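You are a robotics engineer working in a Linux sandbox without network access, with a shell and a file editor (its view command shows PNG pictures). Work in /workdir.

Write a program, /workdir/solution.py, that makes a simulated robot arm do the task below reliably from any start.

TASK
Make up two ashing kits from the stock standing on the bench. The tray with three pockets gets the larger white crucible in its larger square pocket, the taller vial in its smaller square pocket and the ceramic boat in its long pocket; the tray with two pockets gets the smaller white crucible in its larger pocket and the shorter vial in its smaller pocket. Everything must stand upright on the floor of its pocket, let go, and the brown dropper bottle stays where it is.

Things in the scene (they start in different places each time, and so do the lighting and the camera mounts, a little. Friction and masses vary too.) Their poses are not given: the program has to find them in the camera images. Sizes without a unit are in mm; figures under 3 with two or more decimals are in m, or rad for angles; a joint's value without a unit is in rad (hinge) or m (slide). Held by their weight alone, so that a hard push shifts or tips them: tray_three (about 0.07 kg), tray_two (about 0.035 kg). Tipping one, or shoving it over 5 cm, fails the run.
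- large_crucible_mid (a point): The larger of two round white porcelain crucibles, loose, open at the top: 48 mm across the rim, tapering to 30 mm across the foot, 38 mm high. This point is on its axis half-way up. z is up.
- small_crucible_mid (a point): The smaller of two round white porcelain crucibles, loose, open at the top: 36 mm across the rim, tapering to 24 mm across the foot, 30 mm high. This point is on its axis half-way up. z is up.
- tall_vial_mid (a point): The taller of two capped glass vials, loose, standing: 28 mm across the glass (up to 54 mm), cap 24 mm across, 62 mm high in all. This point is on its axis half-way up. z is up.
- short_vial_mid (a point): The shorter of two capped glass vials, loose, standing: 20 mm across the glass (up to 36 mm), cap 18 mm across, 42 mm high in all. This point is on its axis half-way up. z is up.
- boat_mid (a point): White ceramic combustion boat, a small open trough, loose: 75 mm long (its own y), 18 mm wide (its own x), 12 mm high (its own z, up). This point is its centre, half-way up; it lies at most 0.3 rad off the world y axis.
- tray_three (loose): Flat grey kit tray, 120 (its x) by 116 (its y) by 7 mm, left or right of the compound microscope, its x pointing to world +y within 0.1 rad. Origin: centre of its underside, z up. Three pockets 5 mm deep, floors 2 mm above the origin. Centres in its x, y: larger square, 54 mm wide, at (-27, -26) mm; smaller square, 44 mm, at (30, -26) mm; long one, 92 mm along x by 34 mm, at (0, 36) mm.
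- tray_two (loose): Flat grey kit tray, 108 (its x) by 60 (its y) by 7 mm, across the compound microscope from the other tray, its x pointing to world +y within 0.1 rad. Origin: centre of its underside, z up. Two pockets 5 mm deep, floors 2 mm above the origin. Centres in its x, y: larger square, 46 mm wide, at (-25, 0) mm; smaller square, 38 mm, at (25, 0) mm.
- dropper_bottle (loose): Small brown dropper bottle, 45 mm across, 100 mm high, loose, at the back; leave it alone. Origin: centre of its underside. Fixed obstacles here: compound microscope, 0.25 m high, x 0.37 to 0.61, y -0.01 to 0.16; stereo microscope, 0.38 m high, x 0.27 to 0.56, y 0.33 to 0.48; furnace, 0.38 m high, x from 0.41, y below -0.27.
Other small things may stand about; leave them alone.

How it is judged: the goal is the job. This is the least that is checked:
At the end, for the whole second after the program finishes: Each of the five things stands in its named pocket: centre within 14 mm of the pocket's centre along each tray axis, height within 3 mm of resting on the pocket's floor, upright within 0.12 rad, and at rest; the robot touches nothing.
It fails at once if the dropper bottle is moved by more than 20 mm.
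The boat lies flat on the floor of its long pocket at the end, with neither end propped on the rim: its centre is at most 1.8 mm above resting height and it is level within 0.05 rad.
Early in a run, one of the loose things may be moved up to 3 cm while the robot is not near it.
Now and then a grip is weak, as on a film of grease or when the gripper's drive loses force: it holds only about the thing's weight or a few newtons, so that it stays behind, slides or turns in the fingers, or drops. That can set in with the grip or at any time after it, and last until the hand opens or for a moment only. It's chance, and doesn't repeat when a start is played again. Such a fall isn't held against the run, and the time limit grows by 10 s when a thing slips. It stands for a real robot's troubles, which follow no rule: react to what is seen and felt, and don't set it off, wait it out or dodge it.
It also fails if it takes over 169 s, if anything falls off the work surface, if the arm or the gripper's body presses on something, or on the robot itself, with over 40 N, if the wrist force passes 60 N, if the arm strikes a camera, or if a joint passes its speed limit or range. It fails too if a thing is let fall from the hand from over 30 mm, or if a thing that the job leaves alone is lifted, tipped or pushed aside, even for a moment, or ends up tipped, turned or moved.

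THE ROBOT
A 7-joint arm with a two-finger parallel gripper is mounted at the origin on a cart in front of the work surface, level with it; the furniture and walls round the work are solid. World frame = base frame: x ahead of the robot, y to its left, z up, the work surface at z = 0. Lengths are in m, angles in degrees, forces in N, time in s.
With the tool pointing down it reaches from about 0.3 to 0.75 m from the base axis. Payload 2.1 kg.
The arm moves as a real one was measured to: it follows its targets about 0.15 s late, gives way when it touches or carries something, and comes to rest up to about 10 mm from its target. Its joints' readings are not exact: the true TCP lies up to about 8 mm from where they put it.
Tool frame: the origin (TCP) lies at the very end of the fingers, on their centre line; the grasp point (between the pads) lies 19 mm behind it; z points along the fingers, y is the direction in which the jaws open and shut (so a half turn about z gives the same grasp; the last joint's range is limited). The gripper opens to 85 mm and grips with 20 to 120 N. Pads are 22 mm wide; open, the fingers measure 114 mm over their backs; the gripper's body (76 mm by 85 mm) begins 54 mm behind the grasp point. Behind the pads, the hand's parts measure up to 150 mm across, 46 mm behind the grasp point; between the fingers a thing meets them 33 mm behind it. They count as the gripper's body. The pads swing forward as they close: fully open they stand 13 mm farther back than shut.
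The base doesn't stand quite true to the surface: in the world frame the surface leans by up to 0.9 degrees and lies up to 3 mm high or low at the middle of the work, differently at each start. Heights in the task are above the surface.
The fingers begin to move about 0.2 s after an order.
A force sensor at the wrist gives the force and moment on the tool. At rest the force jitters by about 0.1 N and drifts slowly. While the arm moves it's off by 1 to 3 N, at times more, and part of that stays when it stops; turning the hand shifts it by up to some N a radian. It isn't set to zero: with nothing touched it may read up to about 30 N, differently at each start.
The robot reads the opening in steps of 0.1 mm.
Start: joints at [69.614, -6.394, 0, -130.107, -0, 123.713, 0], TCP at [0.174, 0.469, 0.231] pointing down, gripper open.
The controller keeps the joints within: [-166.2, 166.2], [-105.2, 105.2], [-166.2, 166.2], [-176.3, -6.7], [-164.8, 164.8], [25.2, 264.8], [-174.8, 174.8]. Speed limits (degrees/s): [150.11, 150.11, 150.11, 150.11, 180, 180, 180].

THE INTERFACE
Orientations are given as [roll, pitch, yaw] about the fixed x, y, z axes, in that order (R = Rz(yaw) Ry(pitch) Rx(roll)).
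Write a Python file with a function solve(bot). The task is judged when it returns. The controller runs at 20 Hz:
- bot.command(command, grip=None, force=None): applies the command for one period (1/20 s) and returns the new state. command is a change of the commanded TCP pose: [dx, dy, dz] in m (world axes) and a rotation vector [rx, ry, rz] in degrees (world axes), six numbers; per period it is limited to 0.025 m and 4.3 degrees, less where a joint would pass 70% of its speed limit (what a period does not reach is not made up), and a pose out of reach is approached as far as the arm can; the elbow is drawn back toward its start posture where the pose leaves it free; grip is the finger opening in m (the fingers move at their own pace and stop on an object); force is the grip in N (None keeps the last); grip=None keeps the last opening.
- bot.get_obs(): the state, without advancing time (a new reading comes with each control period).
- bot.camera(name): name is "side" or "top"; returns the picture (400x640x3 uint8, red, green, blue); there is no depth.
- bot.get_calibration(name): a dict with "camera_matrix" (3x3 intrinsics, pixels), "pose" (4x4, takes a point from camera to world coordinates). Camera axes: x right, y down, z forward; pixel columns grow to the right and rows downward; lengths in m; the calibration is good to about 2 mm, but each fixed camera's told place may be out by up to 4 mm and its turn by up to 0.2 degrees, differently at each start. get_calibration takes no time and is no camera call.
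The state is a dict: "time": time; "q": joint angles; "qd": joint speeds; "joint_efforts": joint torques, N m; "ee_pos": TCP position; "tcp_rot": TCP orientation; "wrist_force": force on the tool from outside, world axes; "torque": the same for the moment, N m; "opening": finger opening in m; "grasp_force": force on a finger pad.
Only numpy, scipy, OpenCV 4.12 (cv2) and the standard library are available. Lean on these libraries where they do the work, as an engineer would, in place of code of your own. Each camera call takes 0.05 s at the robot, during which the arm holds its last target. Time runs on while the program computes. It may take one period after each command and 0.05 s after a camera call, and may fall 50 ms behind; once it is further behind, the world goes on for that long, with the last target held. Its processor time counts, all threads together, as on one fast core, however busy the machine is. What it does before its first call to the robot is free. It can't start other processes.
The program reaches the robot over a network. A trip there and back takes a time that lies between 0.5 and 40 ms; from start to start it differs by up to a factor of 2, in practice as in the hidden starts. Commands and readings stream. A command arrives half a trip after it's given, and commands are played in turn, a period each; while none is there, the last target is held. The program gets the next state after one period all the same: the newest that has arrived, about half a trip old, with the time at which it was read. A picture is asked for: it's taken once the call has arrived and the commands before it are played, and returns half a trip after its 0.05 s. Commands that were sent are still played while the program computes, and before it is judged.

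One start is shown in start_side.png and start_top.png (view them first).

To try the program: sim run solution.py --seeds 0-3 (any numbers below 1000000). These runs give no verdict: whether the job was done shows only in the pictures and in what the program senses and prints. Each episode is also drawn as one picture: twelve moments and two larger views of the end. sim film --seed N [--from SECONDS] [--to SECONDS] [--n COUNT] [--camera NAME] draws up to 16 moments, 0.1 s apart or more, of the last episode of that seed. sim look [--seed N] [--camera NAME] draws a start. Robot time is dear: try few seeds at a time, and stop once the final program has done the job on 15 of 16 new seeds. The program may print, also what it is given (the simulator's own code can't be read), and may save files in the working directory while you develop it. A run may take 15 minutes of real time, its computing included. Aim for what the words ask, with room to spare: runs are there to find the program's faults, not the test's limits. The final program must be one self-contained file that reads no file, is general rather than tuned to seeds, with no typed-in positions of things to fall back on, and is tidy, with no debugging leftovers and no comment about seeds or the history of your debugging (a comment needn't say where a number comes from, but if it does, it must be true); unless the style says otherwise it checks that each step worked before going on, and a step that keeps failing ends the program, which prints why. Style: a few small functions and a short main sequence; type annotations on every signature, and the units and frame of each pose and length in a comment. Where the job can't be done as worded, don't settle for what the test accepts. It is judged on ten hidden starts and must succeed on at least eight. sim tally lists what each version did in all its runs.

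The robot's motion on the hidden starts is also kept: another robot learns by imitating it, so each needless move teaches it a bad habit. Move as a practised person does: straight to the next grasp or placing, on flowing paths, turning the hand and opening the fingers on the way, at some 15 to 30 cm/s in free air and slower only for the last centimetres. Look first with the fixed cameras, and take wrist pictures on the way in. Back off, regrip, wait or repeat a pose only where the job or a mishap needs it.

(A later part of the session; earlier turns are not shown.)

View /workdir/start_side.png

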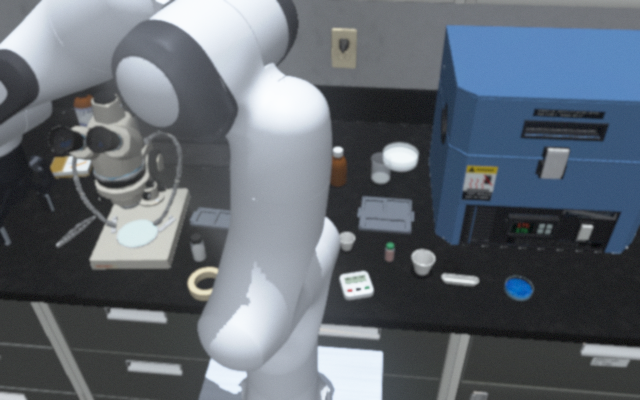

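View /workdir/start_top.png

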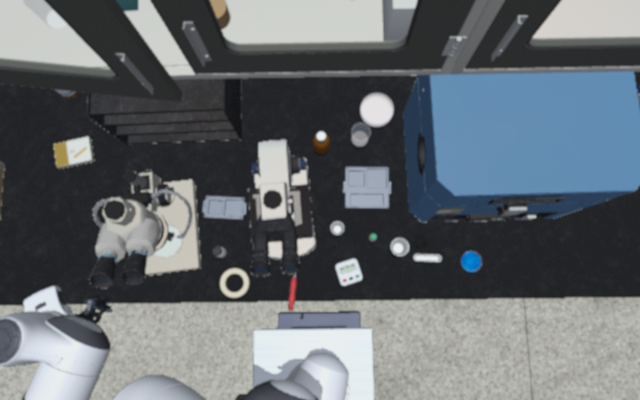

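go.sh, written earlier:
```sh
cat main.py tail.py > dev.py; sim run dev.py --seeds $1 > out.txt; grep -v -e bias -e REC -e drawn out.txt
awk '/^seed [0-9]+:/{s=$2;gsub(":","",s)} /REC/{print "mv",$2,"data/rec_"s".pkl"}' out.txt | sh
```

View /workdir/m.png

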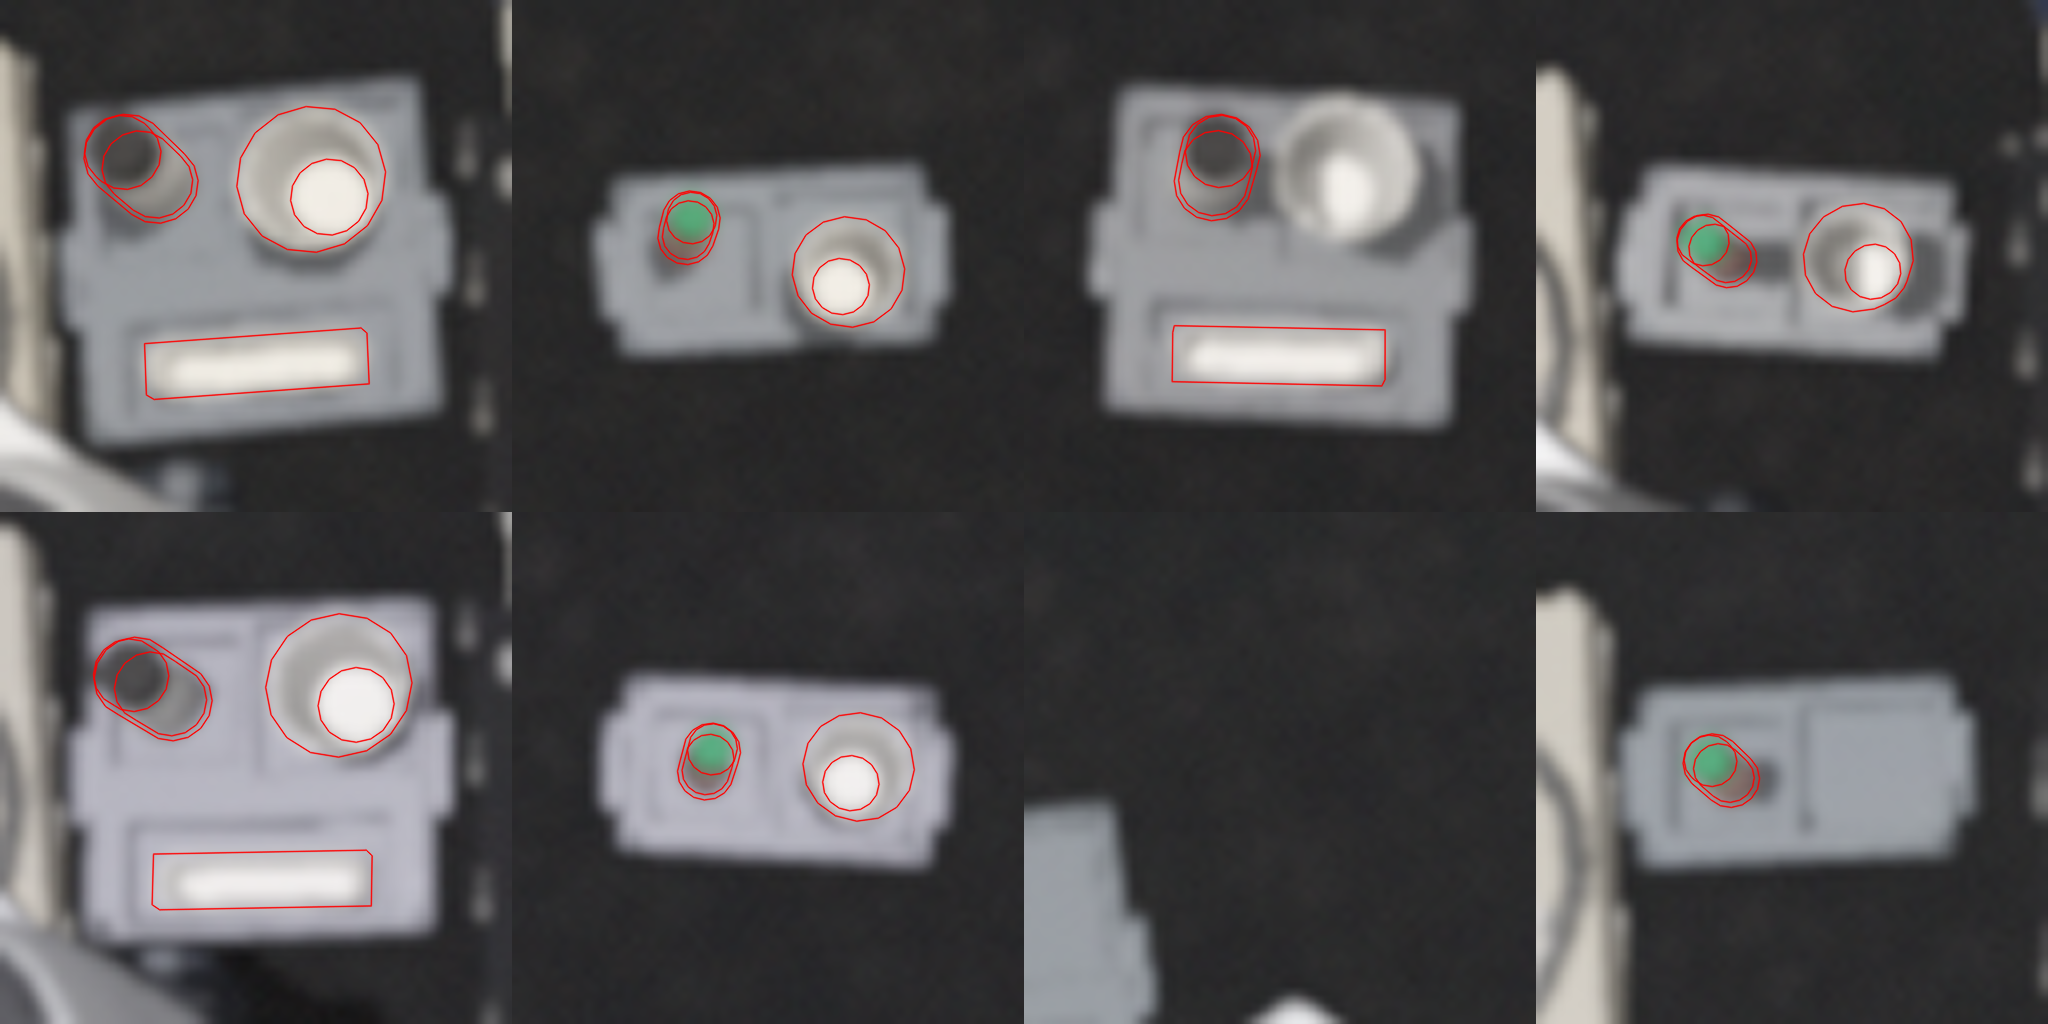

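```bash
cd /workdir && cat -n main.py | sed -n 1,380p
```

```bash
cd /workdir && cat -n main.py | sed -n 381,800p; cat go.sh tail.py; cat pics.py lg.py tr.py seat.py
```

```text
     1	"""Make up two ashing kits: stand five loose things in the pockets of two trays.
     2	
     3	Lengths are in m, angles in rad and forces in N, unless a comment says otherwise. "World" is the
     4	world frame as the top camera sees it; Arm.bias ties the arm's readings to it.
     5	"""
     6	from __future__ import annotations
     7	
     8	import itertools
     9	from collections import deque
    10	from dataclasses import dataclass, field
    11	from typing import Any, Iterator
    12	
    13	import cv2
    14	import numpy as np
    15	from scipy.optimize import least_squares
    16	from scipy.spatial import cKDTree
    17	from scipy.spatial.transform import Rotation
    18	from scipy.special import expit
    19	
    20	cv2.setNumThreads(1)
    21	Array = np.ndarray
    22	Part = tuple[Array, tuple[int, int, int]]  # points on a convex solid (thing's frame, m), its rough RGB
    23	UP = np.array([0.0, 0.0, 1.0])
    24	TOOL_LENGTH = 0.2804                    # from the level of the sixth joint to the TCP, m
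    25	CAP_BEHIND, CAP_RADIUS = 0.350, 0.032   # the dark cap on the wrist: behind the TCP, and its radius, m
    26	PICK_GAP, RELEASE_GAP = 0.024, 0.012    # finger opening beyond a thing's width, m
    27	TRIES = 4                               # for each thing
    28	
    29	
    30	class Mishap(Exception):
    31	    """A step went wrong and is to be tried again."""
    32	
    33	
    34	class Failure(Exception):
    35	    """The job cannot go on."""
    36	
    37	
    38	# ---------------------------------------------------------------- the things
    39	# A thing's pose is [x, y, z, yaw, tilt x, tilt y]: the centre of its underside in the world frame
    40	# (m), its turn about its own axis, and the world rotation vector that then tips it over (rad).
    41	
    42	BENCH, GREY, GLASS = (40, 40, 42), (160, 163, 175), (62, 65, 65)
    43	WHITE, SHADED = (215, 213, 210), (178, 176, 173)
    44	# The open bench either side of the compound microscope: low and high world (x, y), m.
    45	AISLES = np.array([[[0.29, 0.17], [0.58, 0.31]], [[0.27, -0.39], [0.61, -0.01]]])
    46	
    47	
    48	def cone(d0: float, z0: float, d1: float, z1: float) -> Array:
    49	    """Points (m) on a round solid, d0 across at height z0 and d1 across at z1 (all mm)."""
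    50	    turn = np.linspace(0, 2 * np.pi, 16, endpoint=False)
    51	    return np.array([[d / 2 * np.cos(a), d / 2 * np.sin(a), z]
    52	                     for d, z in ((d0, z0), (d1, z1)) for a in turn]) / 1000
    53	
    54	
    55	def block(dx: float, dy: float, z0: float, z1: float) -> Array:
    56	    """Corners (m) of a box dx by dy, from height z0 to z1 (all mm)."""
    57	    return np.array(list(itertools.product((-dx / 2, dx / 2), (-dy / 2, dy / 2), (z0, z1)))) / 1000
    58	
    59	
    60	@dataclass(eq=False)
    61	class Thing:
    62	    """A loose thing or a tray."""
    63	    name: str
    64	    parts: list[Part]                          # as they look; later ones hide earlier ones
    65	    yaws: tuple[float, ...] = (0.0,)           # world yaws to search; just one if it is round
    66	    width: float = 0.0                         # between the jaws, m
    67	    hold: float = 0.0                          # height of the TCP over its underside when gripped, m
    68	    tray: Thing | None = None
    69	    pocket: tuple[float, float] = (0.0, 0.0)   # centre of its pocket, tray frame, m
    70	    room: float = 0.0                          # width of that pocket, m
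    71	    foot: float = 0.0                          # width of its underside, m
    72	    tries: int = 0
    73	    pose: Array = field(default_factory=lambda: np.zeros(6))
    74	
    75	    @property
    76	    def height(self) -> float:
    77	        return float(max(points[:, 2].max() for points, _ in self.parts))
    78	
    79	    @property
    80	    def is_round(self) -> bool:
    81	        return len(self.yaws) == 1
    82	
    83	    def solids(self, pose: Array) -> list[Array]:
    84	        """World points of each part, with the thing at pose."""
    85	        turn = cv2.Rodrigues(np.append(pose[4:], 0))[0] @ cv2.Rodrigues(pose[3] * UP)[0]
    86	        return [points @ turn.T + pose[:3] for points, _ in self.parts]
    87	
    88	    def home(self) -> Array:
    89	        """The thing's pose when it stands in the middle of its pocket."""
    90	        yaw = self.tray.pose[3]
    91	        centre = self.tray.pose[:3] + Rotation.from_euler("z", yaw).apply([*self.pocket, 0.002])
    92	        return np.array([*centre, yaw - np.pi / 2, 0, 0])
    93	
    94	
    95	def make_things() -> tuple[list[Thing], list[Thing]]:
    96	    """The trays and the stock, not yet located."""
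    97	    yaws = (1.49, 1.57, 1.65)
    98	    three = Thing("three-pocket tray", [(block(132, 34, 4, 7), GREY), (block(120, 116, 0, 7), GREY)], yaws)
    99	    two = Thing("two-pocket tray", [(block(120, 34, 4, 7), GREY), (block(108, 60, 0, 7), GREY)], yaws)
   100	    return [three, two], [
   101	        Thing("large crucible", [(cone(30, 0, 51, 38), SHADED), (cone(27, 3, 27, 4), WHITE)],
   102	              width=0.048, hold=0.020, tray=three, pocket=(-0.027, -0.026), room=0.054, foot=0.030),
   103	        Thing("small crucible", [(cone(24, 0, 39, 30), SHADED), (cone(20, 3, 20, 4), WHITE)],
   104	              width=0.036, hold=0.015, tray=two, pocket=(-0.025, 0.0), room=0.046, foot=0.024),
   105	        Thing("tall vial", [(cone(28, 0, 28, 54), GLASS), (cone(25, 2, 25, 33), (146, 144, 142)),
   106	                            (cone(24, 54, 24, 62), (66, 65, 66))],
   107	              width=0.028, hold=0.026, tray=three, pocket=(0.030, -0.026), room=0.044, foot=0.028),
   108	        Thing("short vial", [(cone(20, 0, 20, 36), GLASS), (cone(17, 2, 17, 25), (125, 97, 98)),
   109	                             (cone(17, 36, 17, 42), (78, 160, 115))],
   110	              width=0.020, hold=0.017, tray=two, pocket=(0.025, 0.0), room=0.038, foot=0.020),
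   111	        Thing("boat", [(block(18, 75, 0, 12), WHITE)], (-0.3, -0.15, 0.0, 0.15, 0.3),
   112	              width=0.018, hold=0.006, tray=three, pocket=(0.0, 0.036), room=0.034, foot=0.018),
   113	    ]
   114	
   115	
   116	# ---------------------------------------------------------------- seeing
   117	
   118	class Camera:
   119	    """A fixed pinhole camera and its latest picture."""
   120	
   121	    def __init__(self, bot: Any, name: str) -> None:
   122	        self.bot, self.name = bot, name
   123	        calibration = bot.get_calibration(name)
   124	        pose = np.array(calibration["pose"])
   125	        self.centre = pose[:3, 3]  # world, m
   126	        self.matrix = np.array(calibration["camera_matrix"]) @ pose[:3, :3].T  # world ray to pixel
   127	        self.snap()
   128	
   129	    def snap(self) -> None:
   130	        self.picture = self.bot.camera(self.name).astype(np.float32)
   131	
   132	    def project(self, points: Array) -> Array:
   133	        """Pixels (column, row) of world points."""
   134	        rays = (points - self.centre) @ self.matrix.T
   135	        return rays[..., :2] / rays[..., 2:]
   136	
   137	    def on_plane(self, pixel: Array, z: float) -> Array:
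   138	        """The world point at height z that is seen at a pixel."""
   139	        ray = np.linalg.solve(self.matrix, np.append(pixel, 1))
   140	        return self.centre + ray * (z - self.centre[2]) / ray[2]
   141	
   142	    def window(self, solids: list[Array]) -> Array:
   143	        """The grid of pixels (rows x columns x 2) round world solids, with a narrow margin."""
   144	        pixels = self.project(np.vstack(solids))
   145	        low, high = np.round(pixels.min(0)) - 3, np.round(pixels.max(0)) + 4
   146	        return np.dstack(np.meshgrid(np.arange(low[0], high[0]), np.arange(low[1], high[1])))
   147	
   148	    def read(self, pixels: Array) -> Array:
   149	        """The picture's RGB at a grid of pixels."""
   150	        return cv2.remap(self.picture, pixels.astype(np.float32), None, cv2.INTER_LINEAR)
   151	
   152	    def layers(self, solids: list[Array], pixels: Array) -> Array:
   153	        """The share of each pixel filled by the ground and by each solid, later ones in front."""
   154	        shares = [np.ones(pixels.shape[:-1])]
   155	        for solid in solids:
   156	            hull = cv2.convexHull(self.project(solid).astype(np.float32))[:, 0]
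   157	            normals = unit((np.roll(hull, -1, 0) - hull)[:, ::-1] * [1, -1])
   158	            outside = (pixels @ normals.T - (normals * hull).sum(1)).max(-1)  # in pixels
   159	            cover = expit(-outside / 0.55)                                    # the lens's blur
   160	            shares = [share * (1 - cover) for share in shares] + [cover]
   161	        return np.stack(shares, -1)
   162	
   163	    def erase(self, solids: list[Array]) -> None:
   164	        """Paint bench over world solids in the picture."""
   165	        grid = self.window(solids)
   166	        columns, rows = grid[self.layers(solids, grid)[..., 0] < 0.995].astype(int).T
   167	        self.picture[rows, columns] = BENCH
   168	
   169	
   170	def unit(vectors: Array) -> Array:
   171	    return vectors / np.linalg.norm(vectors, axis=-1, keepdims=True)
   172	
   173	
   174	def around(pose: Array, reach: float) -> Array:
   175	    """The area (low and high world x, y) within reach of a pose, m."""
   176	    return pose[:2] + [[-reach], [reach]]
   177	
   178	
   179	def contrast(picture: Array, on_tray: bool) -> Array:
   180	    """What sets a thing off from its ground: its hue on a tray, its silhouette on the dark bench."""
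   181	    return picture - 0.9 * picture.mean(-1, keepdims=True) if on_tray else np.minimum(picture, 140)
   182	
   183	
   184	def match(camera: Camera, thing: Thing, pose: Array, area: Array, on_tray: bool = False) -> tuple[float, Array]:
   185	    """Slide a drawing of the thing at pose over an area; returns the best correlation and its pose."""
   186	    solids = thing.solids(pose)
   187	    grid = camera.window(solids)
   188	    colours = [GREY if on_tray else BENCH] + [GREY if on_tray and rgb == GLASS else rgb for _, rgb in thing.parts]
   189	    drawing = np.sqrt(camera.layers(solids, grid) @ np.square(colours)).astype(np.float32)
   190	    middle = solids[0].mean(0)
   191	    anchor = camera.project(middle) - grid[0, 0]
   192	    corners = camera.project(np.array([[x, y, middle[2]] for x in area[:, 0] for y in area[:, 1]]))
   193	    low = np.maximum(corners.min(0) - anchor, 0).astype(int)
   194	    high = (corners.max(0) - anchor).astype(int) + grid.shape[1::-1] + 1
   195	    patch = camera.picture[low[1]:high[1], low[0]:high[0]]
   196	    scores = cv2.matchTemplate(contrast(patch, on_tray), contrast(drawing, on_tray), cv2.TM_CCOEFF_NORMED)
   197	    _, score, _, at = cv2.minMaxLoc(scores)
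   198	    return score, pose + [*camera.on_plane(low + at + anchor, middle[2]) - middle, 0, 0, 0]
   199	
   200	
   201	def refine(camera: Camera, thing: Thing, pose: Array, on_tray: bool = False) -> Array:
   202	    """The pose at which the thing's outline best fits the picture; on a tray its tilt is fitted too."""
   203	    grid = camera.window(thing.solids(pose))
   204	    near = camera.layers(thing.solids(pose), grid)[..., 0] < 0.998
   205	    pixels, seen = grid[near], camera.read(grid)[near]
   206	    behind = thing.tray.solids(thing.tray.pose) if on_tray else []
   207	    slender = on_tray and thing.height > 2 * thing.foot
   208	    free = np.diag([0.001, 0.001, 0, 0.02, 0.03, 0.03])[[True, True, False, not thing.is_round, slender, slender]]
   209	
   210	    def misfit(steps: Array) -> Array:
   211	        shares = camera.layers(behind + thing.solids(pose + (steps - 1) @ free), pixels)
   212	        colours = np.linalg.solve(shares.T @ shares + 1e-3 * np.eye(shares.shape[1]), shares.T @ seen ** 2)
   213	        drawn = np.sqrt(np.abs(shares @ colours))
   214	        if on_tray:  # shadows change the brightness, not the hue
   215	            drawn *= (seen.sum(1) / drawn.sum(1))[:, None] ** 0.9
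   216	        return (drawn - seen).ravel()
   217	
   218	    fit = least_squares(misfit, np.ones(len(free)), loss="soft_l1", f_scale=10, diff_step=0.05, max_nfev=7)
   219	    return pose + (fit.x - 1) @ free
   220	
   221	
   222	def search(camera: Camera, thing: Thing, yaws: Array) -> tuple[float, Array]:
   223	    """The best correlation and pose of a thing standing anywhere on the open bench."""
   224	    hits = []
   225	    for area, yaw in itertools.product(AISLES, yaws):
   226	        _, pose = match(camera, thing, np.array([*area.mean(0), 0, yaw, 0, 0]), area)
   227	        hits.append(match(camera, thing, pose, around(pose, 0.005)))
   228	    return max(hits, key=lambda hit: hit[0])
   229	
   230	
   231	def wrist_offset(camera: Camera, tcp: Array, tool: Array) -> Array | None:
   232	    """Where the camera sees the wrist's round cap, less where the joints put it (world, m).
   233	
   234	    tcp (m) and tool are the TCP's position and rotation matrix by the joint readings.
   235	    """
   236	    turn = np.linspace(0, 2 * np.pi, 48, endpoint=False)
   237	    spokes = np.column_stack([np.cos(turn), np.sin(turn)])
   238	    centre = np.zeros(2)  # along the tool's x and y, m
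   239	    for reach in (0.016, 0.004):
   240	        points = centre + spokes[:, None] * (CAP_RADIUS + np.arange(-reach, reach, 0.0005))[:, None]
   241	        light = camera.read(camera.project(tcp - CAP_BEHIND * tool[:, 2] + points @ tool[:, :2].T)).min(-1)
   242	        rise = np.gradient(cv2.GaussianBlur(light ** 2, (9, 1), 2), axis=1)
   243	        edge = points[np.arange(len(turn)), rise.argmax(1)][rise.max(1) > 600]
   244	        if len(edge) < 20:
   245	            return None
   246	        fit = least_squares(lambda at: np.linalg.norm(edge - at, axis=1) - CAP_RADIUS, centre,
   247	                            loss="cauchy", f_scale=0.001, max_nfev=12)
   248	        centre = fit.x
   249	    return tool[:, :2] @ centre * [1, 1, 0] if np.median(np.abs(fit.fun)) < 0.0012 else None
   250	
   251	
   252	class Scene:
   253	    """What the cameras know of the bench."""
   254	
   255	    def __init__(self, bot: Any) -> None:
   256	        self.side, self.top = Camera(bot, "side"), Camera(bot, "top")
   257	        self.trays, self.stock = make_things()
   258	        self.waiting = list(self.stock)  # the things still to be placed
   259	        self.find_all()
   260	        grid = np.dstack(np.meshgrid(np.arange(0.24, 0.62, 0.004), np.arange(-0.45, 0.36, 0.004), [0.015]))
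   261	        self.clutter = grid[self.top.read(self.top.project(grid)).max(-1) > 130]  # whatever else is there
   262	        shifts = [shift for thing in self.stock if (shift := self.sighting(self.side, thing)) is not None]
   263	        self.side_shift = np.median(shifts or [np.zeros(6)], axis=0)  # a pose from the side less from the top
   264	
   265	    def find_all(self) -> None:
   266	        """Locate trays and stock, the surest first, erasing each from the top picture."""
   267	        hits = {thing: search(self.top, thing, thing.yaws) for thing in self.trays + self.stock}
   268	        while hits:
   269	            thing = max(hits, key=lambda other: hits[other][0])
   270	            score, pose = hits.pop(thing)
   271	            if score < 0.8:
   272	                raise Failure(f"cannot see the {thing.name}")
   273	            thing.pose = refine(self.top, thing, pose)
   274	            self.top.erase(thing.solids(thing.pose))
   275	            hits.update({other: search(self.top, other, other.yaws) for other, (_, at) in hits.items()
   276	                         if np.linalg.norm(at[:2] - pose[:2]) < 0.05})
   277	
   278	    def sighting(self, camera: Camera, thing: Thing) -> Array | None:
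   279	        """The pose at which the camera sees the thing, less its known pose; None if it is hidden."""
   280	        score, pose = match(camera, thing, thing.pose, around(thing.pose, 0.04))
   281	        return refine(camera, thing, pose) - thing.pose if score > 0.9 else None
   282	
   283	    def follow(self, thing: Thing) -> bool:
   284	        """Update the thing's pose if the latest pictures show it moved; False if both hide it."""
   285	        for camera, offset, noise in ((self.top, 0.0, 0.0015), (self.side, self.side_shift, 0.007)):
   286	            shift = self.sighting(camera, thing)
   287	            if shift is not None:
   288	                if np.linalg.norm((shift - offset)[:2]) > noise:
   289	                    print('   moved', thing.name, camera.name, ((shift - offset)*1000).round(1))  #DBG
   290	                    thing.pose = thing.pose + shift - offset
   291	                return True
   292	        return False
   293	
   294	    def find_on_tray(self, thing: Thing) -> bool:
   295	        """Look for the thing at its pocket in the top picture, and update its pose if it is there."""
   296	        score, pose = match(self.top, thing, thing.home(), around(thing.home(), 0.02), on_tray=True)
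   297	        print('   on tray', thing.name, round(score, 2), end=' ')  #DBG
   298	        if score > 0.6:
   299	            thing.pose = refine(self.top, thing, pose, on_tray=True)
   300	        print(((thing.pose - thing.home())*1000).round(1))  #DBG
   301	        return score > 0.6
   302	
   303	    def find_on_bench(self, thing: Thing) -> bool:
   304	        """Look for the thing all over the bench in the top picture, and update its pose if it is there."""
   305	        for other in self.waiting:
   306	            if other is not thing and self.follow(other):
   307	                self.top.erase(other.solids(other.pose))
   308	        score, pose = search(self.top, thing, thing.yaws if thing.is_round else np.arange(-1.5, 1.6, 0.15))
   309	        print('   on bench', thing.name, round(score, 2), (pose*1000).round())  #DBG
   310	        if score > 0.9:
   311	            thing.pose = refine(self.top, thing, pose)
   312	        return score > 0.9
   313	
   314	
   315	def seated(thing: Thing) -> bool:
   316	    """Whether the thing's pose has it upright and within the walls of its pocket."""
   317	    error = thing.pose - thing.home()
   318	    off_centre = np.abs(Rotation.from_euler("z", -thing.tray.pose[3]).apply(error[:3])[:2]).max()
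   319	    return off_centre < (thing.room - thing.foot) / 2 + 0.001 and np.linalg.norm(error[4:]) < 0.16
   320	
   321	
   322	# ---------------------------------------------------------------- planning
   323	# A hand pose is [x, y, z, yaw, lean]: the TCP in the world frame (m), the hand's turn about the
   324	# vertical (0: jaws along world x) and its lean about the jaw axis (positive: wrist toward -y), rad.
   325	
   326	# The fixed obstacles as boxes (low and high world corner, m): the stated ones, refined from the
   327	# pictures and by touch. The stereo microscope has a margin on the side that the forearm passes.
   328	OBSTACLES = np.array([
   329	    [[0.345, -0.01, 0.0], [0.61, 0.16, 0.175]],    # compound microscope: foot and stage
   330	    [[0.39, 0.035, 0.0], [0.61, 0.115, 0.315]],    # its body
   331	    [[0.27, 0.322, 0.0], [0.37, 0.48, 0.38]],      # stereo microscope: front
   332	    [[0.37, 0.338, 0.0], [0.56, 0.48, 0.38]],      # its back
   333	    [[0.425, -0.80, 0.0], [0.90, -0.27, 0.38]],    # furnace
   334	    [[0.41, -0.80, 0.0], [0.90, -0.40, 0.38]],     # its door
   335	    [[0.28, 0.015, 0.30], [0.36, 0.115, 0.365]],   # compound microscope's eyepieces
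   336	])
   337	LEFT_GATE, RIGHT_GATE = [0.41, 0.21, 0.375], [0.41, -0.07, 0.375]  # world TCP, to cross that microscope
   338	CARRY_Z = 0.115  # world TCP height that takes a held thing over the others, m
   339	
   340	
   341	def on_left(pose: Array) -> bool:
   342	    """Whether a world pose is in the aisle between the microscopes."""
   343	    return bool(pose[1] > OBSTACLES[0, :, 1].mean())
   344	
   345	
   346	def raised(hand: Array, height: float) -> Array:
   347	    """The hand pose moved up by height, m."""
   348	    return hand + [0, 0, height, 0, 0]
   349	
   350	
   351	def tool_rotation(hands: Array) -> Rotation:
   352	    """The tool's orientation in the world frame at hand poses."""
   353	    return Rotation.from_euler("xz", hands[..., [4, 3]]) * Rotation.from_euler("xz", [np.pi, np.pi / 2])
   354	
   355	
   356	def arm_balls(hands: Array, opening: float) -> tuple[Array, Array]:
   357	    """Balls that cover forearm, wrist and gripper: world centres (hand poses x balls x 3) and radii, m."""
   358	    tcp = hands[:, :3]
   359	    across, jaw, down = tool_rotation(hands).as_matrix().transpose(2, 0, 1)
   360	    head = wrist = tcp - TOOL_LENGTH * down
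   361	    for _ in range(4):  # the elbow is taken to stay in the upright plane through the wrist
   362	        out, rise = np.linalg.norm(wrist[:, :2], axis=1, keepdims=True), wrist[:, 2:] - 0.333
   363	        span = np.hypot(out, rise)
   364	        bend = np.arccos(((0.393 ** 2 + span ** 2 - 0.327 ** 2) / (2 * 0.393 * span)).clip(-1, 1))
   365	        dip = bend + 0.21 - np.arctan2(rise, out)
   366	        forearm = np.cos(dip) * wrist * [1, 1, 0] / out - np.sin(dip) * UP
   367	        left = unit(np.cross(forearm, down))
   368	        wrist = head - 0.088 * np.cross(down, left)
   369	    balls = [(wrist + 0.08 * left, 0.052), (wrist + 0.085 * left - 0.08 * forearm, 0.038), (wrist, 0.056),
   370	             (head - 0.04 * down, 0.044), (head + 0.03 * down, 0.046), (head + 0.08 * down, 0.045),
   371	             (head + 0.08 * down + 0.04 * (across + jaw), 0.033), (tcp - 0.11 * down, 0.042)]
   372	    for side in (-jaw, jaw):
   373	        balls += [(tcp - 0.07 * down + (0.04 + opening / 6) * side, 0.02),
   374	                  (tcp - 0.035 * down + (0.006 + opening / 2) * side, 0.013),
   375	                  (tcp - 0.01 * down + opening / 2 * side, 0.012)]
   376	    return np.stack([centre for centre, _ in balls], 1), np.array([radius for _, radius in balls])
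   377	
   378	
   379	def awkwardness(hands: Array, opening: float, others: cKDTree) -> Array:
   380	    """For each hand pose, a cost that grows as the arm nears obstacles, other things or its own limits."""
```

```text
   381	    centres, radii = arm_balls(hands, opening)
   382	    beyond = np.maximum(OBSTACLES[:, 0] - centres[..., None, :], centres[..., None, :] - OBSTACLES[:, 1])
   383	    gaps = np.linalg.norm(beyond.clip(0), axis=-1) + beyond.max(-1).clip(None, 0) - radii[:, None]
   384	    # The eyepieces lie outside the stated obstacle, so they count least where room is short.
   385	    gaps[..., -1] = np.maximum(gaps[..., -1], gaps[..., -1] / 6 + 0.004)
   386	    gaps = np.minimum(gaps.min(-1), others.query(centres, distance_upper_bound=0.08)[0] - radii)
   387	    # Leaning in toward the base would straighten the wrist into its singularity.
   388	    head = hands[:, :3] - tool_rotation(hands).apply(TOOL_LENGTH * UP)
   389	    cramped = ((0.41 - np.hypot(head[:, 0], head[:, 1])).clip(0) / 0.02) ** 2
   390	    last_joint = np.arctan2(hands[:, 1], hands[:, 0]) - np.pi / 2 - hands[:, 3] - 1.6 * hands[:, 4]  # roughly
   391	    return np.exp(-gaps / 0.008).sum(1) + cramped + 100 * (last_joint < -2.8)
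   392	
   393	
   394	def plan_grip(scene: Scene, thing: Thing) -> tuple[Array, Array]:
   395	    """Hand poses to pick and to place a thing with the most room, turned and leaning no more than needed.
   396	
   397	    The lean is the same at both ends, so that the thing stays upright.
   398	    """
   399	    others = [solid for other in scene.stock if other is not thing for solid in other.solids(other.pose)]
   400	    tree = cKDTree(np.vstack([scene.clutter, *others]))
   401	    leans = np.radians(np.arange(-8, 23, 2))
   402	    turns = np.radians(np.arange(-36, 37, 9) if thing.is_round else [0])
   403	    ends, costs = [], []
   404	    for pose, gap in ((thing.pose, PICK_GAP), (thing.home(), RELEASE_GAP)):
   405	        yaw = 0.0 if thing.is_round else pose[3]
   406	        hands = np.array([[*pose[:3], yaw + turn, lean] for lean in leans for turn in turns])
   407	        aside = min(0.014, thing.height - thing.hold) * np.tan(hands[:, 4])  # centres the pads, not their tips
   408	        hands[:, :3] += aside[:, None] * Rotation.from_euler("z", hands[:, 3:4]).apply([0, 1, 0]) + thing.hold * UP
   409	        cost = awkwardness(hands, thing.width + gap, tree) + 1.2 * (hands[:, 3] - yaw) ** 2 + 2 * hands[:, 4] ** 2
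   410	        ends.append(hands.reshape(len(leans), -1, 5))
   411	        costs.append(cost.reshape(len(leans), -1))
   412	    best = (costs[0].min(1) + costs[1].min(1)).argmin()
   413	    return ends[0][best, costs[0][best].argmin()], ends[1][best, costs[1][best].argmin()]
   414	
   415	
   416	def route(start: Array, goal: Array) -> Array:
   417	    """The hand poses to pass through from start to the carrying height over goal."""
   418	    crossing = on_left(start) != on_left(goal)
   419	
   420	    def way_out(end: Array, other: Array) -> list[list[float]]:
   421	        """Up from one end and, if it is in front of the furnace, round the furnace's corner."""
   422	        hands = [[*end[:2], max(end[2], CARRY_Z), *end[3:]]]
   423	        if end[1] < -0.22 < other[1]:
   424	            lean = min(end[4], (end[4] + 2 * other[4]) / 3)
   425	            hands.append([min(end[0], 0.355), -0.18, 0.21 if crossing else CARRY_Z, end[3], lean])
   426	        return hands
   427	
   428	    out, back = way_out(start, goal), way_out(goal, start)[::-1]
   429	    middle = [LEFT_GATE, RIGHT_GATE][::1 if on_left(start) else -1] if crossing else []
   430	    if start[1] > 0.33:  # in front of the stereo microscope: round its corner
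   431	        middle = [[0.19, 0.26, 0.41], RIGHT_GATE] if crossing else [[0.19, 0.24, 0.21]]
   432	    along = np.cumsum(np.linalg.norm(np.diff([out[-1][:3], *middle, back[0][:3]], axis=0), axis=1)) + 1e-9
   433	    turned = [[*at, *start[3:] + (goal[3:] - start[3:]) * part] for at, part in zip(middle, along / along[-1])]
   434	    return np.array(out + turned + back)
   435	
   436	
   437	def plan_order(start: Array, things: list[Thing]) -> list[Thing]:
   438	    """The nearest thing first, then the least empty travel; the low boat goes in before the tall vial."""
   439	    def length(origin: Array, thing: Thing) -> float:
   440	        hands = route(np.append(origin[:3], [0, 0]), np.append(thing.pose[:3], [0, 0]))
   441	        return float(np.linalg.norm(np.diff(hands, axis=0), axis=1).sum())
   442	
   443	    def cost(order: tuple[Thing, ...]) -> tuple[bool, float, float]:
   444	        names = [thing.name for thing in order]
   445	        return (names.index("tall vial") < names.index("boat"), first[order[0]],
   446	                sum(legs[leg] for leg in zip(order, order[1:])))
   447	
   448	    first = {thing: length(start, thing) for thing in things}
   449	    legs = {(a, b): length(a.home(), b) for a in things for b in things}
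   450	    return list(min(itertools.permutations(things), key=cost))
   451	
   452	
   453	# ---------------------------------------------------------------- moving
   454	
   455	PERIOD = 0.05                            # s
   456	PICTURE_AGE = 0.055                      # when the camera call returns, s
   457	FAST, NEAR, CREEP = 0.28, 0.12, 0.025    # in free air, close to things, feeling for contact, m/s
   458	TURN_RATE = 0.9                          # rad/s
   459	GRIP_FORCE = 30.0                        # N
   460	BLEND = np.hanning(12)[1:-1] / np.hanning(12).sum()  # over ten periods: rounds corners, starts and stops
   461	# The arm's modified Denavit-Hartenberg table: a (m), d (m), twist (degrees).
   462	LINKS = [(0, 0.333, 0), (0, 0, -90), (0, 0.316, 90), (0.0825, 0, 90), (-0.0825, 0.384, -90), (0, 0, 90), (0.088, 0, 90)]
   463	# How the arm trails its target: assumed stiffnesses, with friction and damping estimated from logged motion.
   464	JOINT_STIFFNESS = np.diag([40, 30, 50, 25, 35, 25, 10])      # N m/rad
   465	TCP_STIFFNESS = np.diag([750, 750, 750, 15, 15, 15])         # N/m, N m/rad
   466	FRICTION = np.array([0.7, 2.1, 0.6, 0.5, 0.7, 1.3, 0.3])     # N m
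   467	DAMPING = np.array([6, 9, 8, 3, 6, 4, 2])                    # N m s/rad
   468	TRIM_LIMIT = np.repeat([0.012, 0.035], 3)                    # m, rad
   469	TRACE = []  #DBG
   470	
   471	
   472	def jacobian(q: Array) -> Array:
   473	    """World twist of the TCP (m, rad) per turn of each joint (rad), at joint angles q (rad)."""
   474	    frame, axes, origins = np.eye(4), [], []
   475	    for (a, d, twist), angle in zip(LINKS, q):
   476	        c, s, ct, st = np.cos(angle), np.sin(angle), np.cos(np.radians(twist)), np.sin(np.radians(twist))
   477	        frame = frame @ [[c, -s, 0, a], [s * ct, c * ct, -st, -st * d], [s * st, c * st, ct, ct * d], [0, 0, 0, 1]]
   478	        axes.append(frame[:3, 2])
   479	        origins.append(frame[:3, 3])
   480	    tcp = origins[-1] + TOOL_LENGTH * axes[-1]
   481	    return np.vstack([np.cross(axes, tcp - origins).T, np.transpose(axes)])
   482	
   483	
   484	def twist_to(hand: Array, position: Array, rotation: Rotation) -> Array:
   485	    """The world shift (m) and rotation vector (rad) that take a TCP pose to a hand pose."""
   486	    return np.append(hand[:3] - position, (tool_rotation(hand) * rotation.inv()).as_rotvec())
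   487	
   488	
   489	class Arm:
   490	    """Streams hand poses to the robot, smoothed, and makes up for the arm's following error."""
   491	
   492	    def __init__(self, bot: Any) -> None:
   493	        self.bot, self.obs = bot, bot.get_obs()
   494	        self.bias = np.zeros(3)          # the TCP in the world less the TCP by the joint readings, m
   495	        self.goal = np.array([*self.tcp, np.radians(self.obs["tcp_rot"][2] - 90), 0.0])  # hand pose
   496	        self.recent = deque([self.goal] * len(BLEND), len(BLEND))  # the latest goals, less the bias
   497	        self.hand = self.goal            # their blend
   498	        self.due, self.pace = self.goal, np.zeros(5)  # where the lag alone would leave the hand; its rate
   499	        self.clock = self.obs["time"]    # when it is due there, s
   500	        self.sent = self.tcp, self.tool  # the commanded TCP pose
   501	        self.sense = np.zeros(7)         # the way each joint last turned, -1 to 1
   502	        self.trim = np.zeros(6)          # learnt from the following error: world twist (m, rad)
   503	        self.opening = float(self.obs["opening"])  # as ordered, m
   504	        self.holding: Thing | None = None
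   505	
   506	    @property
   507	    def tcp(self) -> Array:
   508	        """The TCP's position by the joint readings, m."""
   509	        return np.array(self.obs["ee_pos"])
   510	
   511	    @property
   512	    def tool(self) -> Rotation:
   513	        return Rotation.from_euler("xyz", self.obs["tcp_rot"], degrees=True)
   514	
   515	    def shortfall(self) -> Array:
   516	        """The part of the following error that the arm's lag does not explain, as a world twist."""
   517	        for _ in range(round((self.obs["time"] - self.clock) / 0.01)):
   518	            self.pace = self.pace + 0.01 * (self.hand - self.due - 0.2 * self.pace) / 0.016
   519	            self.due = self.due + 0.01 * self.pace
   520	        self.clock = self.obs["time"]
   521	        return twist_to(self.due, self.tcp, self.tool)
   522	
   523	    def lead(self, motion: Array) -> Array:
   524	        """The world twist that overcomes the joints' friction and evens out their lags, for a period's motion."""
   525	        joints = jacobian(np.radians(self.obs["q"]))
   526	        turn = np.linalg.pinv(joints) @ motion
   527	        self.sense = np.clip(self.sense + turn / 0.001, -1, 1)
   528	        stiffness = JOINT_STIFFNESS + joints.T @ TCP_STIFFNESS @ joints
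   529	        torque = FRICTION * self.sense + DAMPING * turn / PERIOD
   530	        return joints @ np.linalg.solve(stiffness, torque) - 0.11 * motion / PERIOD
   531	
   532	    def step(self, learn: bool = True) -> None:
   533	        """Play one period toward the goal; learn is False while the fingers may be touching something."""
   534	        gain = 0.12 * learn / (1 + (np.linalg.norm(self.pace[:3]) / 0.1) ** 4)
   535	        error = self.shortfall()
   536	        self.trim = np.clip(self.trim + gain * error, -TRIM_LIMIT, TRIM_LIMIT)
   537	        self.recent.append(self.goal - [*self.bias, 0, 0])
   538	        last, self.hand = self.hand, BLEND @ np.array(self.recent)
   539	        ahead = self.trim + self.lead(twist_to(self.hand, last[:3], tool_rotation(last)))
   540	        position, rotation = self.hand[:3] + ahead[:3], Rotation.from_rotvec(ahead[3:]) * tool_rotation(self.hand)
   541	        change = [*position - self.sent[0], *(rotation * self.sent[1].inv()).as_rotvec(degrees=True)]
   542	        self.obs = self.bot.command(change, grip=self.opening, force=GRIP_FORCE)
   543	        self.sent = position, rotation
   544	        TRACE.append((self.clock, self.hand, error, self.tcp, self.trim))  #DBG
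   545	        if self.holding and self.obs["opening"] < self.holding.width - 0.009:
   546	            raise Mishap("it slipped from the hand")
   547	
   548	    def glide(self, hands: Array, speed: float) -> Iterator[None]:
   549	        """Advance the goal through hand poses, a period at a time; the arm follows about 0.4 s behind."""
   550	        points = np.vstack([self.goal, hands])
   551	        legs = np.diff(points, axis=0)
   552	        times = np.maximum(np.linalg.norm(legs[:, :3], axis=1) / speed, np.abs(legs[:, 3:]).max(1) / TURN_RATE)
   553	        times = np.append(0, np.cumsum(times))
   554	        for now in np.linspace(0, times[-1], int(times[-1] / PERIOD) + 2)[1:]:
   555	            self.goal = np.array([np.interp(now, times, column) for column in points.T])
   556	            yield
   557	
   558	    def move(self, hands: Array, speed: float) -> None:
   559	        """Set off through hand poses at a speed (m/s); the next move blends in without a stop."""
   560	        for _ in self.glide(hands, speed):
   561	            self.step()
   562	
   563	    def settle(self) -> None:
   564	        """Let the arm catch up with the goal."""
   565	        for _ in range(len(BLEND) + 3):
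   566	            self.step()
   567	
   568	    def halt(self) -> None:
   569	        """Stop at the height that the arm has reached."""
   570	        self.goal = np.array([*self.goal[:2], self.tcp[2], *self.goal[3:]])
   571	        self.hand = self.due = self.goal - [*self.bias, 0, 0]
   572	        self.recent.extend([self.hand] * len(BLEND))
   573	        self.pace = np.zeros(5)
   574	
   575	    def lower(self, legs: list[tuple[Array, float]], push: float) -> bool:
   576	        """Go down through (hand pose, speed) legs; stop and return True on meeting a push (N) from below."""
   577	        forces: list[float] = []
   578	        for _ in itertools.chain(*(self.glide(hand, speed) for hand, speed in legs), range(len(BLEND))):
   579	            self.step()
   580	            forces.append(self.obs["wrist_force"][2])
   581	            noise = 20 * abs(self.pace[2])  # the sensor is off by more at speed, N
   582	            if len(forces) > 5 and min(forces[-2:]) > np.median(forces[-12:-2]) + push + noise:
   583	                self.halt()
   584	                return True
   585	        return False
   586	
   587	    def ease_up(self, height: float) -> None:
   588	        """Rise slowly until the joints read that much higher, m."""
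   589	        level = self.tcp[2] + height
   590	        for _ in self.glide(raised(self.goal, height + 0.02), CREEP):
   591	            self.step()
   592	            if self.tcp[2] > level:
   593	                break
   594	        self.halt()
   595	
   596	    def await_fingers(self, before: float) -> float:
   597	        """Hold still until the fingers have left the opening they had before and stopped; returns it, m."""
   598	        for _ in range(20):
   599	            last = self.obs["opening"]
   600	            self.step(learn=False)
   601	            now = self.obs["opening"]
   602	            if abs(now - self.opening) < 0.002 or (abs(now - before) > 0.002 and abs(now - last) < 0.0005):
   603	                break
   604	        return self.obs["opening"]
   605	
   606	
   607	# ---------------------------------------------------------------- the job
   608	
   609	def take_bearings(arm: Arm, scene: Scene) -> None:
   610	    """Take a top picture on the way in, and tie the arm to it by the cap on its wrist."""
   611	    scene.top.snap()
   612	    arm.obs = arm.bot.get_obs()
   613	    since = PICTURE_AGE * jacobian(np.radians(arm.obs["q"])) @ np.radians(arm.obs["qd"])
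   614	    offset = wrist_offset(scene.top, arm.tcp - since[:3], (Rotation.from_rotvec(-since[3:]) * arm.tool).as_matrix())
   615	    print(f"   {arm.obs['time']:.2f} bias", None if offset is None else (offset[:2]*1000).round(1))  #DBG
   616	    if offset is not None:
   617	        arm.bias = offset
   618	
   619	
   620	def work_fingers(arm: Arm, scene: Scene, opening: float) -> float:
   621	    """Move the fingers to an opening (m), checking the bench meanwhile; returns where they stop."""
   622	    before, arm.opening = arm.obs["opening"], opening
   623	    arm.step(learn=False)
   624	    scene.top.snap()
   625	    scene.side.snap()
   626	    empty_trays = [tray for tray in scene.trays if all(t in scene.waiting for t in scene.stock if t.tray is tray)]
   627	    for thing in scene.waiting[1:] + empty_trays:
   628	        scene.follow(thing)
   629	    return arm.await_fingers(before)
   630	
   631	
   632	def pick(arm: Arm, scene: Scene, thing: Thing) -> Array:
   633	    """Grip and lift a thing; returns the hand pose that will set it down, less its home position."""
   634	    grip, release = plan_grip(scene, thing)
   635	    print(thing.name, (grip[:3]*1000).round(), np.degrees(grip[3:]).round(), (release[:3]*1000).round(), np.degrees(release[3:]).round())  #DBG
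   636	    path = route(arm.goal, grip)
   637	    arm.move(path[:1], FAST)
   638	    arm.opening = thing.width + PICK_GAP
   639	    arm.move(path[1:], FAST)
   640	    arm.move(raised(grip, thing.height - thing.hold + 0.015), NEAR)
   641	    take_bearings(arm, scene)
   642	    if thing.is_round:
   643	        if arm.lower([(grip, NEAR / 2)], 4.0) and arm.tcp[2] > grip[2] + 0.008:
   644	            raise Mishap("a finger came down on it")
   645	    else:  # the boat is too low to grip by sight alone: feel for the bench, then clear a pocket's rim
   646	        if not arm.lower([(raised(grip, 0.012), NEAR), (raised(grip, -0.025), CREEP)], 1.5):
   647	            raise Mishap("the fingers did not meet the bench")
   648	        print('   touch', round(arm.tcp[2]*1000, 1))  #DBG
   649	        arm.ease_up(0.006)
   650	    width = work_fingers(arm, scene, 0.0)
   651	    slack = arm.tcp + arm.bias - grip[:3]
   652	    print(f"   {arm.obs['time']:.2f} gripped", round(width*1000, 1), round(arm.obs['grasp_force']), (slack*1000).round(1))  #DBG
   653	    if not -0.006 < width - thing.width < 0.002:
   654	        raise Mishap(f"the fingers closed to {width * 1000:.0f} mm")
   655	    arm.holding = thing
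   656	    arm.move(raised(arm.goal, 0.03), NEAR)
   657	    # The jaws centre the thing along their own axis; across it and in height it keeps its offset.
   658	    kept = Rotation.from_euler("z", -grip[3]).apply(slack) * [0, 1, 1]
   659	    return release + [*Rotation.from_euler("z", release[3]).apply(kept) - thing.home()[:3], 0, 0]
   660	
   661	
   662	def place(arm: Arm, scene: Scene, thing: Thing, hold: Array) -> None:
   663	    """Set the held thing on the floor of its pocket, let go and rise clear; hold is what pick returned."""
   664	    release = hold + [*thing.home()[:3], 0, 0]
   665	    arm.move(route(arm.goal, release), FAST)
   666	    arm.move(raised(release, 0.035), NEAR)
   667	    take_bearings(arm, scene)
   668	    if not arm.lower([(raised(release, 0.012), NEAR / 2), (raised(release, -0.025), CREEP)], 1.0):
   669	        raise Mishap("it did not meet the tray")
   670	    print(f"   {arm.obs['time']:.2f} placed", ((arm.tcp + arm.bias - release[:3])*1000).round(1), round(arm.obs['opening']*1000, 1), round(arm.obs['grasp_force']))  #DBG
   671	    arm.holding, thing.pose = None, thing.home()
   672	    # Round a narrow thing the fingertips may be inside the pocket, and must not open against its walls.
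   673	    opening = thing.width + RELEASE_GAP if thing.width > 0.025 else thing.room - 0.0125
   674	    if work_fingers(arm, scene, opening) < thing.width:
   675	        raise Mishap("the fingers did not open")
   676	    arm.move(raised(arm.goal, max(thing.height - thing.hold, 0.02) + 0.01), NEAR)
   677	
   678	
   679	def look_from(arm: Arm, scene: Scene, spot: list[float]) -> None:
   680	    """Move the TCP to a world spot (m), out of the way, and take both pictures."""
   681	    arm.move(route(arm.goal, np.array([*spot, 0, 0])), FAST)
   682	    arm.settle()
   683	    scene.top.snap()
   684	    scene.side.snap()
   685	
   686	
   687	def find_again(arm: Arm, scene: Scene, thing: Thing) -> None:
   688	    """Let go, get out of the cameras' way, and locate a thing that went astray."""
   689	    arm.holding = None
   690	    if arm.obs["opening"] > 0.008:
   691	        work_fingers(arm, scene, max(arm.obs["opening"] + 0.005, arm.opening))
   692	    arm.move(raised(arm.goal, 0.04), NEAR)
   693	    for gate in [RIGHT_GATE, LEFT_GATE][::1 if on_left(arm.goal) else -1]:
   694	        look_from(arm, scene, gate)
   695	        if scene.find_on_bench(thing) or (on_left(gate) != on_left(thing.home()) and scene.find_on_tray(thing)):
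   696	            return
   697	    raise Failure(f"the {thing.name} is not standing anywhere in sight")
   698	
   699	
   700	def inspect(arm: Arm, scene: Scene) -> list[Thing]:
   701	    """Draw the hand back and look at both kits; returns the things that are not seated."""
   702	    look_from(arm, scene, [0.32, 0.22 if on_left(arm.goal) else -0.17, 0.16])
   703	    for tray in scene.trays:
   704	        tray.pose = refine(scene.top, tray, tray.pose)
   705	    missing = [thing for thing in scene.stock if not scene.find_on_tray(thing)]
   706	    for thing in missing:
   707	        find_again(arm, scene, thing)
   708	    return [thing for thing in scene.stock if not seated(thing)]
   709	
   710	
   711	def solve(bot: Any) -> None:
   712	    try:
   713	        scene, arm = Scene(bot), Arm(bot)
   714	        scene.waiting = plan_order(arm.goal, scene.stock)
   715	        while scene.waiting:
   716	            thing = scene.waiting[0]
   717	            thing.tries += 1
   718	            if thing.tries > TRIES:
   719	                raise Failure(f"the {thing.name} is not in its pocket after {TRIES} tries")
   720	            try:
   721	                place(arm, scene, thing, pick(arm, scene, thing))
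   722	            except Mishap as mishap:
   723	                print(f"{thing.name}: {mishap}")
   724	                find_again(arm, scene, thing)
   725	            if seated(thing):
   726	                scene.waiting = scene.waiting[1:] or inspect(arm, scene)
   727	        print("Both kits are made up.")
   728	    except Failure as failure:
   729	        print(f"Stopped: {failure}.")
cat main.py tail.py > dev.py; sim run dev.py --seeds $1 > out.txt; grep -v -e bias -e REC -e drawn out.txt
awk '/^seed [0-9]+:/{s=$2;gsub(":","",s)} /REC/{print "mv",$2,"data/rec_"s".pkl"}' out.txt | sh


_solve = solve
def solve(bot):
    import pickle, time
    rec = {'trace': TRACE, 'cal': {c: bot.get_calibration(c) for c in ('top', 'side')}, 'log': [], 'pics': []}
    class W:
        def get_obs(s): return bot.get_obs()
        def get_calibration(s, n): return bot.get_calibration(n)
        def command(s, c, grip=None, force=None):
            o = bot.command(c, grip=grip, force=force); rec['log'].append((c, grip, o)); return o
        def camera(s, n):
            a = bot.get_obs(); im = bot.camera(n); rec['pics'].append((n, im, a, bot.get_obs())); return im
    try: _solve(W())
    finally:
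        n = f'data/run_{time.time_ns()}.pkl'; pickle.dump(rec, open(n, 'wb')); print('REC', n)
import pickle,sys,cv2,numpy as np
d=pickle.load(open(f'data/rec_{sys.argv[1]}.pkl','rb'));cam=sys.argv[2]
P=[p for p in d['pics'] if p[0]==cam];t0=float(sys.argv[3]) if len(sys.argv)>3 else 0;t1=float(sys.argv[4]) if len(sys.argv)>4 else 999
P=[p for p in P if t0<=p[3]['time']<=t1][-12:];ims=[]
for n,im,a,b in P:
    im=cv2.resize(im[140:320,170:490,::-1],None,fx=2,fy=2,interpolation=cv2.INTER_CUBIC);cv2.putText(im,f"{b['time']:.1f}",(5,20),0,.7,(0,255,255),2);ims.append(im)
ims+=[ims[0]*0]*(-len(ims)%3);cv2.imwrite(sys.argv[5] if len(sys.argv)>5 else 'm.png',np.vstack([np.hstack(ims[i:i+3]) for i in range(0,len(ims),3)]))
import pickle,sys,numpy as np
np.set_printoptions(precision=1,suppress=True,linewidth=220)
d=pickle.load(open(f'data/rec_{sys.argv[1]}.pkl','rb'));k=int(sys.argv[4]) if len(sys.argv)>4 else 1
for c,g,o in [l for l in d['log'] if float(sys.argv[2])<=l[2]['time']<=float(sys.argv[3])][::k]:
    print('%.2f'%o['time'],np.array(c[:3])*1000,np.array(o['ee_pos'])*1000,np.array(o['tcp_rot']),'F',np.array(o['wrist_force']),'g %.0f %.1f %.1f'%(g*1000,o['opening']*1000,o['grasp_force']),np.array(o['joint_efforts'])[:4])
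import pickle,numpy as np,sys
np.set_printoptions(precision=1,suppress=True,linewidth=200)
d=pickle.load(open(f'data/rec_{sys.argv[1]}.pkl','rb'))
for t,h,e,p,tr in [x for x in d['trace'] if float(sys.argv[2])<x[0]<float(sys.argv[3])][::int(sys.argv[4])]: print('%.2f'%t,h[:3]*1000,p*1000,'e',e[:3]*1000,np.degrees(e[3:]),'trim',tr[:3]*1000)
import pickle,sys
from main import *
np.set_printoptions(precision=1,suppress=True,linewidth=200)
class B:
    def __init__(s,d): s.d=d;s.p={p[0]:p[1] for p in d['pics'][1::-1]}
    def get_calibration(s,n): return s.d['cal'][n]
    def camera(s,n): return s.p[n]
rows=[]
for s in sys.argv[1:]:
    d=pickle.load(open(f'data/rec_{s}.pkl','rb'));sc=Scene(B(d));top=sc.top;top.picture=[p for p in d['pics'] if p[0]=='top'][-1][1].astype('f4');row=[]
    for tr in sc.trays:
        p=refine(top,tr,tr.pose);print(s,tr.name,(p-tr.pose)*1000);tr.pose=p
        c=top.project(tr.pose[:3]).round().astype(int)-[32,32];im=cv2.resize(top.picture[c[1]:c[1]+64,c[0]:c[0]+64,::-1].astype('u1'),None,fx=8,fy=8,interpolation=cv2.INTER_CUBIC)
        for t in sc.stock:
            if t.tray is tr and sc.find_on_tray(t):
                for so in t.solids(t.pose): cv2.polylines(im,[cv2.convexHull(((top.project(so)-c+.5)*8*16-8).astype('i4'))],True,(0,0,255),1,cv2.LINE_AA,4)
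        row+=[im]
    rows.append(np.hstack(row))
rows+=[rows[0]*0]*(len(rows)%2);cv2.imwrite('m.png',np.vstack([np.hstack(rows[i:i+2]) for i in range(0,len(rows),2)]))
```

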